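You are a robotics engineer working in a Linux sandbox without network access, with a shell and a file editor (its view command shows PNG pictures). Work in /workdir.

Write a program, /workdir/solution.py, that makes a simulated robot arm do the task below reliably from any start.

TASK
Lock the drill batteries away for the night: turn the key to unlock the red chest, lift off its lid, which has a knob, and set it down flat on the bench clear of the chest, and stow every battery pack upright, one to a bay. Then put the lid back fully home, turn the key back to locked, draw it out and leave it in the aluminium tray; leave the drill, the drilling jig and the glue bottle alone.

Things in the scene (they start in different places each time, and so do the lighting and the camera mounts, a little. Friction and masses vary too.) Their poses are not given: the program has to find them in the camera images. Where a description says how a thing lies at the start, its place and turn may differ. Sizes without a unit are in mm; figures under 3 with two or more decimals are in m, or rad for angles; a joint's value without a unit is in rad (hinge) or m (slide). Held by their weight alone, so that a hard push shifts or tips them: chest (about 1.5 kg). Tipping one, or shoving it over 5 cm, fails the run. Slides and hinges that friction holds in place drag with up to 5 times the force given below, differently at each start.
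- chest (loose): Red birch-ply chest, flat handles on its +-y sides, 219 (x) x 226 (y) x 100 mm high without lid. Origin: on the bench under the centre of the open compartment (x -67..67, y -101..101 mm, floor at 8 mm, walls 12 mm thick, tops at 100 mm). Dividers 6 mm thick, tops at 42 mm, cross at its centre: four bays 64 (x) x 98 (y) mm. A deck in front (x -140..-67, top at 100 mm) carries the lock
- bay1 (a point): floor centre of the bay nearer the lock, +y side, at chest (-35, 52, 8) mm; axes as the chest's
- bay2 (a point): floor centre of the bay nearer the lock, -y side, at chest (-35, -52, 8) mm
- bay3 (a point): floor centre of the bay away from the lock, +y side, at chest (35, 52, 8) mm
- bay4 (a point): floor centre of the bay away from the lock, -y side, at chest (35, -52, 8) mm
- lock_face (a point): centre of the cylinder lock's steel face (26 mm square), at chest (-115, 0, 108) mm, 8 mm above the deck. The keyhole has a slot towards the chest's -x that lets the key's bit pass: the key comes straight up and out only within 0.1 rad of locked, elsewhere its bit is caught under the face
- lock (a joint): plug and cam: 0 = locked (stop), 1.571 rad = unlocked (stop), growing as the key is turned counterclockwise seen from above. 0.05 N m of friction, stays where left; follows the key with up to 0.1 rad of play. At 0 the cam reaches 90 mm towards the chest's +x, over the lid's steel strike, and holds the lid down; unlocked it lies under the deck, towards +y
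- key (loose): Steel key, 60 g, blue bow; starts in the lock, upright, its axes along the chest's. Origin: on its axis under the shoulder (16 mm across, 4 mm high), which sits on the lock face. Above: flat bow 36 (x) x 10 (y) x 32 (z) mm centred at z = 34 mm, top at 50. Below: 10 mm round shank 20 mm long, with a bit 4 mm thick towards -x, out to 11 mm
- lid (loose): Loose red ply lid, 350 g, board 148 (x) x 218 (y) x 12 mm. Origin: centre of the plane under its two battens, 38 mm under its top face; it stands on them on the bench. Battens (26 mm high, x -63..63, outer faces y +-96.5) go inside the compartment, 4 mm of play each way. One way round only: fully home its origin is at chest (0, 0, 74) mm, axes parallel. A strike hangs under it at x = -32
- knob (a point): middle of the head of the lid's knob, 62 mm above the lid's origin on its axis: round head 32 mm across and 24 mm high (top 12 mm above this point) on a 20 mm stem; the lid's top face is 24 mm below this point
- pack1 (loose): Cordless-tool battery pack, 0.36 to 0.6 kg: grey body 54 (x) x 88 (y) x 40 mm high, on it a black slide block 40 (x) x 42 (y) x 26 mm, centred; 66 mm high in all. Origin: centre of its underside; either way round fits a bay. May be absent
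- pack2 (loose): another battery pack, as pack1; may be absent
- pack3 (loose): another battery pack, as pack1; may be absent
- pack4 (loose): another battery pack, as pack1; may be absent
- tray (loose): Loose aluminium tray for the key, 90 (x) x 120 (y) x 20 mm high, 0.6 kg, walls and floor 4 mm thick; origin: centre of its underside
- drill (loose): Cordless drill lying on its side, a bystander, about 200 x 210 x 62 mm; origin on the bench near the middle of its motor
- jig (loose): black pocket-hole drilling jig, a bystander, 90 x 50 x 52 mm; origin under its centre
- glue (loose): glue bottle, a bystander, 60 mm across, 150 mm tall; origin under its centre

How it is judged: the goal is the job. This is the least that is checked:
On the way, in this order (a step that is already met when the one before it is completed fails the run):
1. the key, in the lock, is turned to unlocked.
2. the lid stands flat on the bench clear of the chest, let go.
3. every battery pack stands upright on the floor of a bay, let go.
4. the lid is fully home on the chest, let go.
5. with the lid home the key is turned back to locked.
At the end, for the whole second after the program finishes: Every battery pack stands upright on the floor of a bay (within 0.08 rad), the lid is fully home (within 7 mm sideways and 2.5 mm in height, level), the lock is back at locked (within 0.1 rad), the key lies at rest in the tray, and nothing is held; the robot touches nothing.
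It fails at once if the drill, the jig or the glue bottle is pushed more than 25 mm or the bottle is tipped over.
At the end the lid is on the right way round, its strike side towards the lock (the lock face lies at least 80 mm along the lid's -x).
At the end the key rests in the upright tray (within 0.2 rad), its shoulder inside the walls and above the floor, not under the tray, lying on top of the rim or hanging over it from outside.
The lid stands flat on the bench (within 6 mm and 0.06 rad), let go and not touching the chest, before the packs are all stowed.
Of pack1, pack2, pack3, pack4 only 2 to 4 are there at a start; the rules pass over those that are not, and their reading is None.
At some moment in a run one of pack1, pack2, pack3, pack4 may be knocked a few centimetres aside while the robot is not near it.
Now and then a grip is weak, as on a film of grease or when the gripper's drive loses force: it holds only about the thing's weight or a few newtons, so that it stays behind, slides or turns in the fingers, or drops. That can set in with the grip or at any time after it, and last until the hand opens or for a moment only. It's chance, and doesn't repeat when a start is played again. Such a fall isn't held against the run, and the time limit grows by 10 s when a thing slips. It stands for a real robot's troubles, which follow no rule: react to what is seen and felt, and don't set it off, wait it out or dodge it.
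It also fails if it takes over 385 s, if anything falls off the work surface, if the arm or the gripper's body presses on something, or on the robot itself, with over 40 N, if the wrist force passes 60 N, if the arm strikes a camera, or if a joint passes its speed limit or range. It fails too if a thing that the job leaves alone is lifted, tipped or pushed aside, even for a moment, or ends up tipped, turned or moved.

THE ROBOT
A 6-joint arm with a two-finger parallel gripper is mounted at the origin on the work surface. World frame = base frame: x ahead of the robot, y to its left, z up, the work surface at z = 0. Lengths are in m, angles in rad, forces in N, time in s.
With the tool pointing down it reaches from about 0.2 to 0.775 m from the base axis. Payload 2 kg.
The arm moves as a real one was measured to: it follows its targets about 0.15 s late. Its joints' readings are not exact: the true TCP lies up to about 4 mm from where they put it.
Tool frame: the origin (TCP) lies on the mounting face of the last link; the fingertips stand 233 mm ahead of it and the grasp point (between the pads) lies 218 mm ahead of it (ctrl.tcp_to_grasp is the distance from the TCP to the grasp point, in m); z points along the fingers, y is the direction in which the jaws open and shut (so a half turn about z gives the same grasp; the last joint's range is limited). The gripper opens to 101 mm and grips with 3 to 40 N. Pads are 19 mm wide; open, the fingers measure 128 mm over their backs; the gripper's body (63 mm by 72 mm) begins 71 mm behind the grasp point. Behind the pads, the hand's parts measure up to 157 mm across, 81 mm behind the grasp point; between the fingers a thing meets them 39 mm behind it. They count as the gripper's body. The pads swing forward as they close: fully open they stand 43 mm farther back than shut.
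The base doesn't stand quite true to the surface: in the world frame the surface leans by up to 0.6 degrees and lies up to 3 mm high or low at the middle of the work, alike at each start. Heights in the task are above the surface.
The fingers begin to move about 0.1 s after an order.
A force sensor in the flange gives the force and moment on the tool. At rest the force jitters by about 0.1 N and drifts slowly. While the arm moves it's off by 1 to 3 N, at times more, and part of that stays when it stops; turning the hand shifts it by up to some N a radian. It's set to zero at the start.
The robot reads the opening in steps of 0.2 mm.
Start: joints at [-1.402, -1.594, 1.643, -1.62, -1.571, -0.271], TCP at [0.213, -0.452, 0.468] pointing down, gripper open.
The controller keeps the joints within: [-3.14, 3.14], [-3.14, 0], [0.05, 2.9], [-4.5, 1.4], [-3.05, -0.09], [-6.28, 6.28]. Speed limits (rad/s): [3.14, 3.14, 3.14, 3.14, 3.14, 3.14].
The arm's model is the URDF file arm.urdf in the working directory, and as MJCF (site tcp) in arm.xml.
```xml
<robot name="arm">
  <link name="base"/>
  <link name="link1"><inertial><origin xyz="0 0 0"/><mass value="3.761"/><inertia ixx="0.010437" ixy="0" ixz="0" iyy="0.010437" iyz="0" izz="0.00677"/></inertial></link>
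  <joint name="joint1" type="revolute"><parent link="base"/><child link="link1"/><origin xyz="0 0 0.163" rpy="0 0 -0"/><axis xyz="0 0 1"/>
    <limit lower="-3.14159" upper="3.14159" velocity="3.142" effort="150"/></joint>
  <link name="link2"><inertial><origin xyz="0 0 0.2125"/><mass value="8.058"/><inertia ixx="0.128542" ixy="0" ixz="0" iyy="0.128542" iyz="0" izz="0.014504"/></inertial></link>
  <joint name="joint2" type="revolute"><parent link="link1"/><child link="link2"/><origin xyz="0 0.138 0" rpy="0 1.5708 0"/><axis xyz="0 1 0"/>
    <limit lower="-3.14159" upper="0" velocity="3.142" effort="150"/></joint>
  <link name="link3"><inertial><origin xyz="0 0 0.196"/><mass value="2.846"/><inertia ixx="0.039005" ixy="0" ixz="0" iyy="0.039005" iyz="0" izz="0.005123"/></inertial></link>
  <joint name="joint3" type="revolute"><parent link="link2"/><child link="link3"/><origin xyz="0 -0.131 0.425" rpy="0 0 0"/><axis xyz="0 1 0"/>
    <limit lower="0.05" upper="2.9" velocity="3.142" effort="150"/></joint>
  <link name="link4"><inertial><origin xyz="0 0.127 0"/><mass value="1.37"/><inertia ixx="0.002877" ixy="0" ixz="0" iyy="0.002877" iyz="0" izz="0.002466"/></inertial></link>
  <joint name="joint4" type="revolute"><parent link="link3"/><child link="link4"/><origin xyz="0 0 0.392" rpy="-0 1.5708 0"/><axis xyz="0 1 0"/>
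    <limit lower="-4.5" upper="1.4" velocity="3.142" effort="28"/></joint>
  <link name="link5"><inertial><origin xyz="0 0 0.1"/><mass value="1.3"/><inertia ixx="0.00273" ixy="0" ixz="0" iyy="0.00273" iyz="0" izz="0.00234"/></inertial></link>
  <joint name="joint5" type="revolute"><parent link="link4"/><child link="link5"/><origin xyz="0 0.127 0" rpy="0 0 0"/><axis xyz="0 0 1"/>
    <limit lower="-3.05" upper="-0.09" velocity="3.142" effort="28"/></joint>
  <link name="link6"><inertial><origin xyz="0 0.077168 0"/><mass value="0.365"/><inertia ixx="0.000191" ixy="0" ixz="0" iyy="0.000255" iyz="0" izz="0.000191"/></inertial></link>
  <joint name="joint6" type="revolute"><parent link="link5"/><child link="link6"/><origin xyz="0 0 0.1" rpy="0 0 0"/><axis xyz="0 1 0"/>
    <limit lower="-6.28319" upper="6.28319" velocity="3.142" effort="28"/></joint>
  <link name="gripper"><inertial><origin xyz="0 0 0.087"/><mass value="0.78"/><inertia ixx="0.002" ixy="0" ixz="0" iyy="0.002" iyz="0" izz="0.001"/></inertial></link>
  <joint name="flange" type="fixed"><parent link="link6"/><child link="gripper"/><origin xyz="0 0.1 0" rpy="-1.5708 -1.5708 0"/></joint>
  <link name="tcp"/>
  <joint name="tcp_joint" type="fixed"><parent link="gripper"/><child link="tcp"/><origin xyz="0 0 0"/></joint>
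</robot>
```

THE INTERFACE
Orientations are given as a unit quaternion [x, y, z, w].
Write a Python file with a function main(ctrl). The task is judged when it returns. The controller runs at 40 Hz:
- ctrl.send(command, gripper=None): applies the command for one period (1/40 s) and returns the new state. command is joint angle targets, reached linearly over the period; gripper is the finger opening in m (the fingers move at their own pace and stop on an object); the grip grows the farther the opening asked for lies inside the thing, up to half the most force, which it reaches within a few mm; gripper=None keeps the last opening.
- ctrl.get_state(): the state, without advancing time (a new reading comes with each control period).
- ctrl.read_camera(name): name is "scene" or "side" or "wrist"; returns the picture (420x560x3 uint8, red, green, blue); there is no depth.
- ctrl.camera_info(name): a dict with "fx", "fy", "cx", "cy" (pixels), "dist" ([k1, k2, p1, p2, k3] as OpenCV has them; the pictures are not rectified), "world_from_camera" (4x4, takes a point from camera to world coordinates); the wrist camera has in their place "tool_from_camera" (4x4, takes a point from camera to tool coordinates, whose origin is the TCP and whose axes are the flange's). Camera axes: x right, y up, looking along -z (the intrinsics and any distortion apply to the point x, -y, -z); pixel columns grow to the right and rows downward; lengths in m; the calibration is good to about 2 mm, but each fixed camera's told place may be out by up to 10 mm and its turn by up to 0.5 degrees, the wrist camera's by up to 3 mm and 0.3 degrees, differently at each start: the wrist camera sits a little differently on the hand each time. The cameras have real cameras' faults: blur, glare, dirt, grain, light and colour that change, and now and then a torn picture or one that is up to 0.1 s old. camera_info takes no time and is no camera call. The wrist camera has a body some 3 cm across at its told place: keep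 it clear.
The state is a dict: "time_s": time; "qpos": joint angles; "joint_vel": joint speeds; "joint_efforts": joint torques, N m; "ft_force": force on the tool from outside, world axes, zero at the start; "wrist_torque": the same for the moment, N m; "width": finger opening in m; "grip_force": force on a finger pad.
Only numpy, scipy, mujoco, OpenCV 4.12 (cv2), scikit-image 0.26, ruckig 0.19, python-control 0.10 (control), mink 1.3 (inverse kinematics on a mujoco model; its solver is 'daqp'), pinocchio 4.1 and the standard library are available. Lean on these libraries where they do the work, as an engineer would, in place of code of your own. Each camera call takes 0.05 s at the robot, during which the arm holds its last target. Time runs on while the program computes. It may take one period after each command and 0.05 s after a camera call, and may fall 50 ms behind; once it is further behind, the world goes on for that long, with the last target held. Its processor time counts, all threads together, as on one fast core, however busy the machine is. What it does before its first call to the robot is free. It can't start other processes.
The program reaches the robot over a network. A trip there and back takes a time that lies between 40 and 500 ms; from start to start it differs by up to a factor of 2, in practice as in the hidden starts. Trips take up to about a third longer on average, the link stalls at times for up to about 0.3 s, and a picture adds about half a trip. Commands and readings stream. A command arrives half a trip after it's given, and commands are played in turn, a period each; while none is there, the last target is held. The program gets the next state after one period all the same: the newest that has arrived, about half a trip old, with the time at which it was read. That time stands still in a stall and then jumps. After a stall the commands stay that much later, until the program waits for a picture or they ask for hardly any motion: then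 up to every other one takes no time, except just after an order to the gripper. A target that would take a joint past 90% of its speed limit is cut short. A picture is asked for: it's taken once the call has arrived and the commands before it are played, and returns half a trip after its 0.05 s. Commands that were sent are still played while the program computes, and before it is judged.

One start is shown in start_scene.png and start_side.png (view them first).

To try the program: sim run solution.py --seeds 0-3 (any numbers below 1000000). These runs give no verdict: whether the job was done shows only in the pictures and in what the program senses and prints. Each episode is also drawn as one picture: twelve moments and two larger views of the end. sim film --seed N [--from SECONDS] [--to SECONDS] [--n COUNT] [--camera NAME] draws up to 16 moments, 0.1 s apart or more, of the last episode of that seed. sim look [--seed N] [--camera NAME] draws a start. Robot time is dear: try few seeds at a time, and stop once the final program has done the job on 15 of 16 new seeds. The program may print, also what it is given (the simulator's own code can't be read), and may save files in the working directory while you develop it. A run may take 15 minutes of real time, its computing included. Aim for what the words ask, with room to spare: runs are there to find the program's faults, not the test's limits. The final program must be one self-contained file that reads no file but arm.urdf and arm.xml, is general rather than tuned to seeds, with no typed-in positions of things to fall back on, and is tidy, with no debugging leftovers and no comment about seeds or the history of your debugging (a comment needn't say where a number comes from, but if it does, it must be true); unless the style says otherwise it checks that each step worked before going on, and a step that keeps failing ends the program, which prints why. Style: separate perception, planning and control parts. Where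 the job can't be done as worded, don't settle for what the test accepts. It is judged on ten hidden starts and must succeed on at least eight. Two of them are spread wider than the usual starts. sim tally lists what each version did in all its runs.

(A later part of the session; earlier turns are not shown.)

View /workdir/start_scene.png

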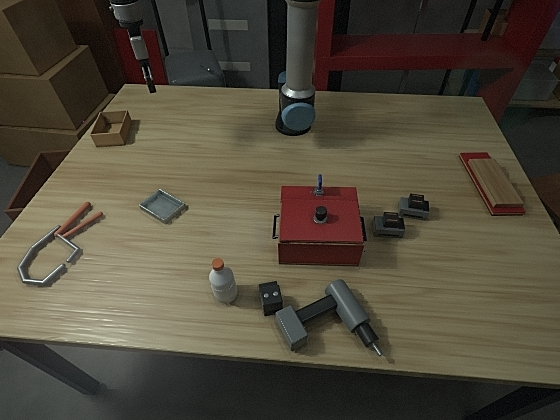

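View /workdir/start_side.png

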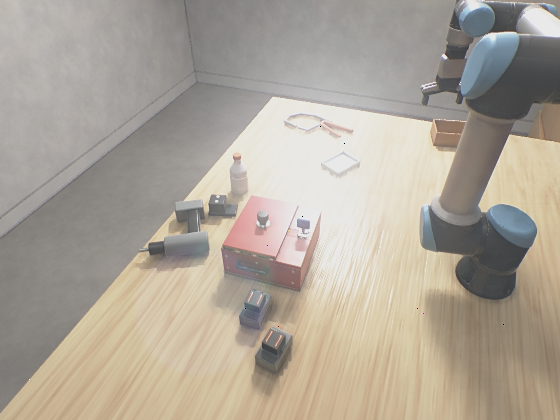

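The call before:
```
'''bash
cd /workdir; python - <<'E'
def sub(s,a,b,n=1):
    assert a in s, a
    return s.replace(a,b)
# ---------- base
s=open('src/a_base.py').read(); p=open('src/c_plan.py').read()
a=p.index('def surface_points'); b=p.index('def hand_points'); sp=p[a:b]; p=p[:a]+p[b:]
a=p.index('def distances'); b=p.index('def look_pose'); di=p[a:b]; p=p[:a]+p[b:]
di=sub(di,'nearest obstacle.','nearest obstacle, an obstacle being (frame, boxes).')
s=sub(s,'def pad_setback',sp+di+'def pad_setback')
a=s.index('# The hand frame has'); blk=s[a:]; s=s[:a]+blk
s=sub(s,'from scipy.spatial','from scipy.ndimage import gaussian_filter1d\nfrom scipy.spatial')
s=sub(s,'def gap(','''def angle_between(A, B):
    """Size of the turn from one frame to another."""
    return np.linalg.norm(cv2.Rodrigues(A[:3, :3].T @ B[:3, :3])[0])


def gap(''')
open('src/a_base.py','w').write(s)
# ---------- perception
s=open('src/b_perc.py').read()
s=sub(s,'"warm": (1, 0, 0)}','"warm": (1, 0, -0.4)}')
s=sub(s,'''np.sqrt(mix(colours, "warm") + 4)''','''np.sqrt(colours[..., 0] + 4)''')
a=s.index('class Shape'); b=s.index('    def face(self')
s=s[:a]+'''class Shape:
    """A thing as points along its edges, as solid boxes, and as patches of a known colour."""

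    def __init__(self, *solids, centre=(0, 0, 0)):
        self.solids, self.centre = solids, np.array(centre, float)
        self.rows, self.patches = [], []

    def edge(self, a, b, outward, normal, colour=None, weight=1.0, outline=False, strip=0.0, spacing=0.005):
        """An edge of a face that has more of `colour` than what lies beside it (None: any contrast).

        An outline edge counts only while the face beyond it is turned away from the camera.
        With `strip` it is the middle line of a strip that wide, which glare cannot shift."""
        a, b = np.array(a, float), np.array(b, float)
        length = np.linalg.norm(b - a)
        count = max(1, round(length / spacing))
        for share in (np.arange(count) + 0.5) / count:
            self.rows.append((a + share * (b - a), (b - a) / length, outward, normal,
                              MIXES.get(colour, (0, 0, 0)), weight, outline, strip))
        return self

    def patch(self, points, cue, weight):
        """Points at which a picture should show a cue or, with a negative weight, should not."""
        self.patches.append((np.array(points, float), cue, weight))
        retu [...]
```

```text
[ 0.0843 -0.0133  0.0604] [610.091  76.246   1.169  -0.24    0.   ]
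71.7 [(array([579.828, 340.308,  -2.478]), np.float64(0.9)), (array([579.149, 340.12 ,  -2.483]), np.float64(0.87))]
   both [579.835 340.708  -1.472  -2.474   0.001] 0.907268723831683 single z [np.float64(-1.637), np.float64(0.402)]
   first contact w 0.04257 F [18.635   4.2818  4.4472  4.5107] hand [579.677 340.374  52.529  -2.478   0.001]
   inhand [  0.69   -0.361 -50.295   0.      0.018]
86.0 [(array([290.56 , 331.324,  -2.798]), np.float64(0.79)), (array([289.983, 331.805,  -2.798]), np.float64(0.84))]
   both [290.58  332.039  -1.674  -2.799   0.001] 0.8649946070057741 single z [np.float64(-0.809), np.float64(-2.137)]
   first contact w 0.041495 F [2.4992 2.4804 2.7963 2.5988] hand [290.689 332.067  52.3    -2.8     0.   ]
   inhand [  0.014  -0.358 -51.038   0.      0.027]
109.7 [(array([445.246, 463.469,  -2.951]), np.float64(0.94)), (array([444.149, 463.641,  -2.953]), np.float64(0.81))]
   both [445.919 464.562  -4.19   -2.951   0.001] 0.82842933825131 single z [np.float64(-2.074), np.float64(-2.259)]
   first contact w 0.046655 F [14.675  18.2213 17.2233 16.9797] hand [445.34  464.507  50.85   -2.948   0.001]
[ 0.0829 -0.0112  0.0599] [ 594.893 -107.312    1.601   -0.151    0.   ]
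72.8 [(array([597.329, 312.395,  -3.048]), np.float64(0.92)), (array([597.2  , 312.862,  -3.038]), np.float64(0.87))]
   both [597.513 312.652  -0.444  -3.042   0.002] 0.9195429626751639 single z [np.float64(-0.54), np.float64(2.085)]
   first contact w 0.04171 F [16.5985  2.4552  2.4931  2.433 ] hand [597.512 312.214  53.918  -3.042   0.   ]
   inhand [ -1.174  -0.164 -52.105   0.001   0.045]
96.8 [(array([381.183, 230.791,   2.585]), np.float64(0.96)), (array([380.346, 231.023,   2.588]), np.float64(0.92))]
   both [381.455 230.841  -1.749   2.587   0.001] 0.9473684210526315 single z [np.float64(-0.596), np.float64(0.013)]
   first contact w 0.04171 F [6.1634 3.4885 3.7943 3.6376] hand [381.315 230.76   52.636   2.587   0.   ]
   inhand [ -0.321  -0.061 -52.247  -0.      0.026]
121.2 [(array([551.009, 376.959,   2.478]), np.float64(0.97)), (array([549.87 , 376.617,   2.476]), np.float64(0.94))]
   both [550.799 376.775  -0.971   2.474   0.001] 0.925246343909811 single z [np.float64(1.193), np.float64(1.532)]
   first contact w 0.042355 F [2.4167 2.5115 2.8992 3.0017] hand [550.346 376.709  53.913   2.473   0.   ]
   inhand [ -0.557  -0.218 -52.032  -0.001   0.026]
145.8 [(array([385.557, 347.222,  -3.013]), np.float64(0.9)), (array([384.879, 347.566,  -3.009]), np.float64(0.87))]
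   both [386.136 347.856  -2.732  -3.012   0.001] 0.9411784426186117 single z [np.float64(-1.828), np.float64(-1.617)]
   first contact w 0.04171 F [18.4606  3.1938  2.9581  3.1742] hand [385.985 347.513  51.856  -3.012   0.   ]
   inhand [ -0.179   0.206 -50.866   0.      0.031]
seed 0: ran (218.0 s, 6.54 s of it while the program computed)
  peaks (forces smoothed over 0.04 s; joint_speed as a share of its limit): {'wrist_N': 15.34, 'joint_speed': 0.67}
  printed:
     16.6 s  done: survey the bench
     30.6 s  done: measure the chest
    KEY 1.5630078001821168 0.19256044373605624 0.013115
     43.8 s  failed to unlock the chest: no stop was felt (0.19 N m); the key stands at 1.56 rad
    KEY 1.560269297230592 0.3936981636871898 0.00946
     52.3 s  done: unlock the chest
    LID 0.9056819654522765 [-0.0001  0.0001 -0.0002] 0.0074874823449140706
    INSPECT [ 1.1 -1.3  1.2] 0.006
    INSPECT [ 0.5 -0.5 -0.8] 0.018
    SHORT -0.9 10.381687581539154
    LID 0.9890625 [-0.0001 -0.0007 -0.0003] 0.0102657700659446
     76.8 s  done: set the lid aside
    BAYS []
     79.2 s  done: look into the chest
     79.2 s  done: count the packs
    PACK 0.9210526315789473 [-0.0035 -0.0014 -0.0021]
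    INSPECT [ 1.9 -0.7  4.9] 0.013
    INSPECT [ 1.9 -0.6  5. ] 0.012
    SHORT -3.1 10.649137794971466
    BAY 0.95 [ 34.7 -50.9   8.1] 0.003
    BAYS [0]
    104.7 s  done: stow a pack
    104.7 s  done: count the packs
    PACK 0.8716369347065409 [-0.0751  0.0076 -0.0025]
    INSPECT [ 0.3 -0.3  3.1] 0.021
    INSPECT [ 1.7 -0.6  4.5] 0.012
    SHORT -1.9 9.387806206941605
    BAY 0.95 [ 34.5 -50.9   8.1] 0.003
    BAY 0.99 [-34.7  51.5   8.1] 0.011
    BAYS [0, 3]
    128.2 s  done: stow a pack
    128.2 s  done: count the packs
    PACK 0.8184437159090306 [-0.0017 -0.0009 -0.0044]
    INSPECT [ 1.3 -0.3  5.8] 0.029
    INSPECT [ 3.2 -0.6  7.7] 0.013
    142.0 s  it has moved in the fingers
    SHORT 3.2 10.10125458240509
    BAY 0.96 [37.8 51.3  8. ] 0.004
    BAY 0.96 [ 34.6 -51.    8.1] 0.004
    BAY 0.96 [-34.7  51.7   8.1] 0.01
    BAYS [1, 0, 3]
    153.2 s  done: stow a pack
    165.6 s  done: count the packs
    LID 0.984375 [-0.0001 -0.0001  0.    ] 0.010895434624150834
    INSPECT [ 0.9 -0.4 -0.1] 0.008
    INSPECT [ 0.8 -1.1  1. ] 0.01
    SHORT 0.3 11.414707750082016
    LID 0.9209670132697575 [ 0.0001 -0.0002 -0.0001] 0.008105556820798592
    188.4 s  done: put the lid home
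    TRAY 0.9980264769136489 [-0.0018  0.004   0.0022]
    191.9 s  done: measure the tray
    KEY -0.0280327639401321 0.41611746592749776 0.00946
    204.7 s  done: lock the chest
    216.4 s  failed to leave the key in the tray: the point [ 0.669 -0.272  0.188] is out of reach
    Stopped: the point [ 0.669 -0.272  0.188] is out of reach
    data/j_1202431.pkl
seed 3: ran (203.08 s, 7.96 s of it while the program computed)
  peaks (forces smoothed over 0.04 s; joint_speed as a share of its limit): {'wrist_N': 24.38, 'joint_speed': 0.68}
  printed:
     17.7 s  done: survey the bench
     31.8 s  done: measure the chest
    KEY 1.5406588613526413 0.3444976800363278 0.00946
     44.6 s  done: unlock the chest
    LID 0.8415866701488299 [0.0008 0.0002 0.    ] 0.016012879044641225
    INSPECT [-0.5 -0.6  0. ] 0.013
    INSPECT [-0.5 -0.5  0.1] 0.01
    SHORT -1.9 9.226422160863876
    LID 0.9859375 [-0.0009 -0.0006 -0.0003] 0.006959820382835573
     70.5 s  done: set the lid aside
    BAYS []
     72.7 s  done: look into the chest
     72.7 s  done: count the packs
    PACK 0.9282296650717703 [-0.0053 -0.0007  0.0012]
    INSPECT [-0.7 -0.6  0.5] 0.005
    INSPECT [ 0.2 -0.4  1.5] 0.004
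    SHORT -1.2 7.995460331439972
    BAY 0.94 [-34.5  50.9   8. ] 0.005
    BAYS [3]
     98.0 s  done: stow a pack
     98.0 s  done: count the packs
    PACK 0.8886770920362802 [-0.0298  0.0703  0.0009]
    INSPECT [-0.3 -0.4  0.8] 0.004
    INSPECT [ 0.8 -0.2  1.8] 0.008
    SHORT -0.3 9.90242913365364
    BAY 0.94 [-34.5  50.9   8. ] 0.005
    BAY 0.97 [35.9 50.7  8.1] 0.004
    BAYS [3, 1]
    125.6 s  done: stow a pack
    140.3 s  done: count the packs
    LID 0.9758064516129032 [-0.0001 -0.0001  0.0003] 0.01152235352004002
    INSPECT [0.5 0.1 0.2] 0.009
    INSPECT [ 0.2 -0.5  0.8] 0.01
    SHORT 0.2 10.951536744832993
    LID 0.9726163481473831 [ 0.0004 -0.0006 -0.0003] 0.003298255285236418
    165.0 s  done: put the lid home
    TRAY 0.8941570247587781 [-0.001   0.0021  0.0005]
    168.8 s  done: measure the tray
    KEY -0.09068667981821932 0.325607175136132 0.009675
    181.8 s  done: lock the chest
    HUNTKEY 0.5541046258180058 [[ 0.001  1.    -0.014  0.001]
     [ 0.054 -0.015 -0.998  0.018]
     [-0.999  0.    -0.054  0.022]
     [ 0.     0.     0.     1.   ]]
    199.5 s  done: leave the key in the tray
    data/j_1192016.pkl
seed 6: ran (278.7 s, 12.17 s of it while the program computed)
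  peaks (forces smoothed over 0.04 s; joint_speed as a share of its limit): {'wrist_N': 21.76, 'joint_speed': 0.69}
  printed:
     20.0 s  done: survey the bench
     34.6 s  done: measure the chest
    KEY 1.314902905305491 0.20923465177388995 0.010964999999999999
     48.9 s  failed to unlock the chest: no stop was felt (0.21 N m); the key stands at 1.31 rad
    KEY 1.3294450545435303 0.3958260269545757 0.00946
     59.9 s  failed to unlock the chest: no stop was felt (0.40 N m); the key stands at 1.33 rad
    KEY 1.6217143887326912 0.34742435734139465 0.00946
     70.2 s  done: unlock the chest
    LID 0.9619522972733803 [ 0.0017 -0.     -0.0002] 0.007283102722954473
    INSPECT [ 1.  -0.1 -0.2] 0.018
    INSPECT [ 0.9 -0.1  0.3] 0.012
    SHORT -1.6 9.343099147081375
    LID 0.9859375 [-0.0004  0.     -0.0005] 0.01880441348539105
     99.4 s  done: set the lid aside
    BAY 0.57 [  3.6 -67.5   8. ] 0.001
    BAYS []
    101.9 s  done: look into the chest
    101.9 s  done: count the packs
    PACK 0.9545097174895992 [-0.0051 -0.0015  0.0049]
    INSPECT [-0.3 -0.1  3.1] 0.034
    INSPECT [ 1.5 -0.2  4.7] 0.016
    SHORT -3.1 8.332604616880417
    BAY 0.89 [-35.9  51.4   8.1] 0.011
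    BAY 0.56 [  3.4 -66.1   8. ] 0.003
    BAY 0.57 [ 3.5 23.9  8. ] 0.005
    BAYS [3]
    128.8 s  done: stow a pack
    128.8 s  done: count the packs
    PACK 0.47254770857604433 [-0.0083  0.0517  0.0052]
    133.9 s  failed to stow a pack: no pack stands where one stood
    BAY 0.92 [-35.9  51.4   8.1] 0.011
    BAYS [3]
    HUNTPACK 0.9124568906472532 [[ 0.889 -0.458 -0.026 -0.091]
     [ 0.458  0.889  0.     0.392]
     [ 0.023 -0.012  1.     0.002]
     [ 0.     0.     0.     1.   ]]
    PACK 0.901665220028494 [-0.0031 -0.0004 -0.0028]
    INSPECT [ 1.2 -0.4  2.1] 0.011
    INSPECT [1.3 0.  2.8] 0.008
    SHORT -0.7 7.9241520166397095
    BAY 0.91 [36.6 51.5  8.1] 0.004
    BAY 0.91 [-36.1  51.    8.1] 0.006
    BAYS [1, 3]
    180.7 s  done: stow a pack
    197.4 s  done: count the packs
    LID 0.9773737912074324 [ 0.  0. -0.] 0.01901672743801266
    INSPECT [ 1.2 -0.4  0.6] 0.009
    INSPECT [ 0.9 -0.5  0.5] 0.015
    SHORT -0.8 10.229906290769577
    LID 0.9789803918903116 [-0.0003 -0.0003  0.0003] 0.0077572549790479485
    226.2 s  done: put the lid home
    TRAY 0.8785568063483927 [-0.0055  0.0029  0.007 ]
    230.7 s  done: measure the tray
    KEY -0.03676007236211687 0.22850105294192508 0.010964999999999999
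    245.5 s  failed to lock the chest: no stop was felt (0.23 N m); the key stands at -0.04 rad
    KEY -0.014027141054985925 0.3663217893267348 0.00946
    255.6 s  done: lock the chest
    HUNTKEY 0.5478446893570013 [[-0.033  0.999 -0.001  0.001]
     [-0.325 -0.012 -0.946 -0.002]
     [-0.945 -0.031  0.325  0.01 ]
     [ 0.     0.     0.     1.   ]]
    275.3 s  done: leave the key in the tray
    data/j_1205408.pkl
seed 7: ran (234.52 s, 10.5 s of it while the program computed)
  peaks (forces smoothed over 0.04 s; joint_speed as a share of its limit): {'wrist_N': 24.55, 'joint_speed': 0.69}
  printed:
     18.6 s  done: survey the bench
     32.6 s  done: measure the chest
    KEY 1.5412904021234803 0.38983123069599235 0.00946
     46.6 s  done: unlock the chest
    LID 0.9845500314938456 [ 0.0007  0.0002 -0.0001] 0.014727896120080056
    INSPECT [-0.3 -0.3  0.2] 0.011
    INSPECT [-0.2 -0.2  0.1] 0.013
    SHORT -2.3 9.246024638414383
    LID 0.9953125 [-0.0008 -0.0003 -0.0002] 0.006944603606351823
     74.0 s  done: set the lid aside
    BAYS []
     76.3 s  done: look into the chest
     76.3 s  done: count the packs
    PACK 0.45363200077360705 [-0.0343 -0.0323 -0.0021]
     81.9 s  failed to stow a pack: no pack stands where one stood
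    BAYS []
    HUNTPACK 0.9529364710235666 [[-0.973 -0.23  -0.007 -0.175]
     [ 0.23  -0.973 -0.02   0.483]
     [-0.002 -0.021  1.     0.001]
     [ 0.     0.     0.     1.   ]]
    PACK 0.8979452344336943 [ 0.0011 -0.0006 -0.0063]
    INSPECT [2.1 0.1 5.7] 0.012
    INSPECT [ 2.8 -0.4  6.9] 0.011
    SHORT -4.6 10.688523799180984
    BAY 0.96 [-37.5  51.6   8. ] 0.004
    BAYS [3]
    126.3 s  done: stow a pack
    126.3 s  done: count the packs
    PACK 0.9081318311104777 [-0.0018 -0.0021 -0.002 ]
    INSPECT [0.4 0.2 2.9] 0.025
    INSPECT [1.2 0.3 3.2] 0.014
    SHORT -1.0 10.264285057783127
    BAY 0.96 [-37.5  51.5   8. ] 0.004
    BAY 0.96 [35.  51.2  8.1] 0.005
    BAYS [3, 1]
    154.3 s  done: stow a pack
    167.6 s  done: count the packs
    LID 0.9789644012944984 [ 0.0004 -0.0002  0.0002] 0.017237424139101044
    INSPECT [1.2 0.3 0. ] 0.009
    INSPECT [ 0.9 -0.1  0.4] 0.008
    SHORT -0.2 11.139619052410126
    LID 0.9724919093851133 [ 0.0001 -0.0005 -0.0001] 0.006351403603417159
    195.5 s  done: put the lid home
    TRAY 0.9885189319659143 [-0.0021  0.0022 -0.0004]
    199.6 s  done: measure the tray
    KEY -0.06399772426063466 0.4072703469628396 0.00946
    213.3 s  done: lock the chest
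    HUNTKEY 0.6601192964703987 [[-0.051  0.999 -0.008  0.002]
     [ 0.094 -0.003 -0.996  0.015]
     [-0.994 -0.052 -0.094  0.021]
     [ 0.     0.     0.     1.   ]]
    231.6 s  done: leave the key in the tray
    data/j_1176642.pkl
seed 0 drawn, picture: /workdir/pics/film_18_0.png
seed 3 drawn, picture: /workdir/pics/film_18_3.png
seed 6 drawn, picture: /workdir/pics/film_18_6.png
seed 7 drawn, picture: /workdir/pics/film_18_7.png
4 run

real	6m2.441s
user	0m0.038s
sys	0m0.012s
```

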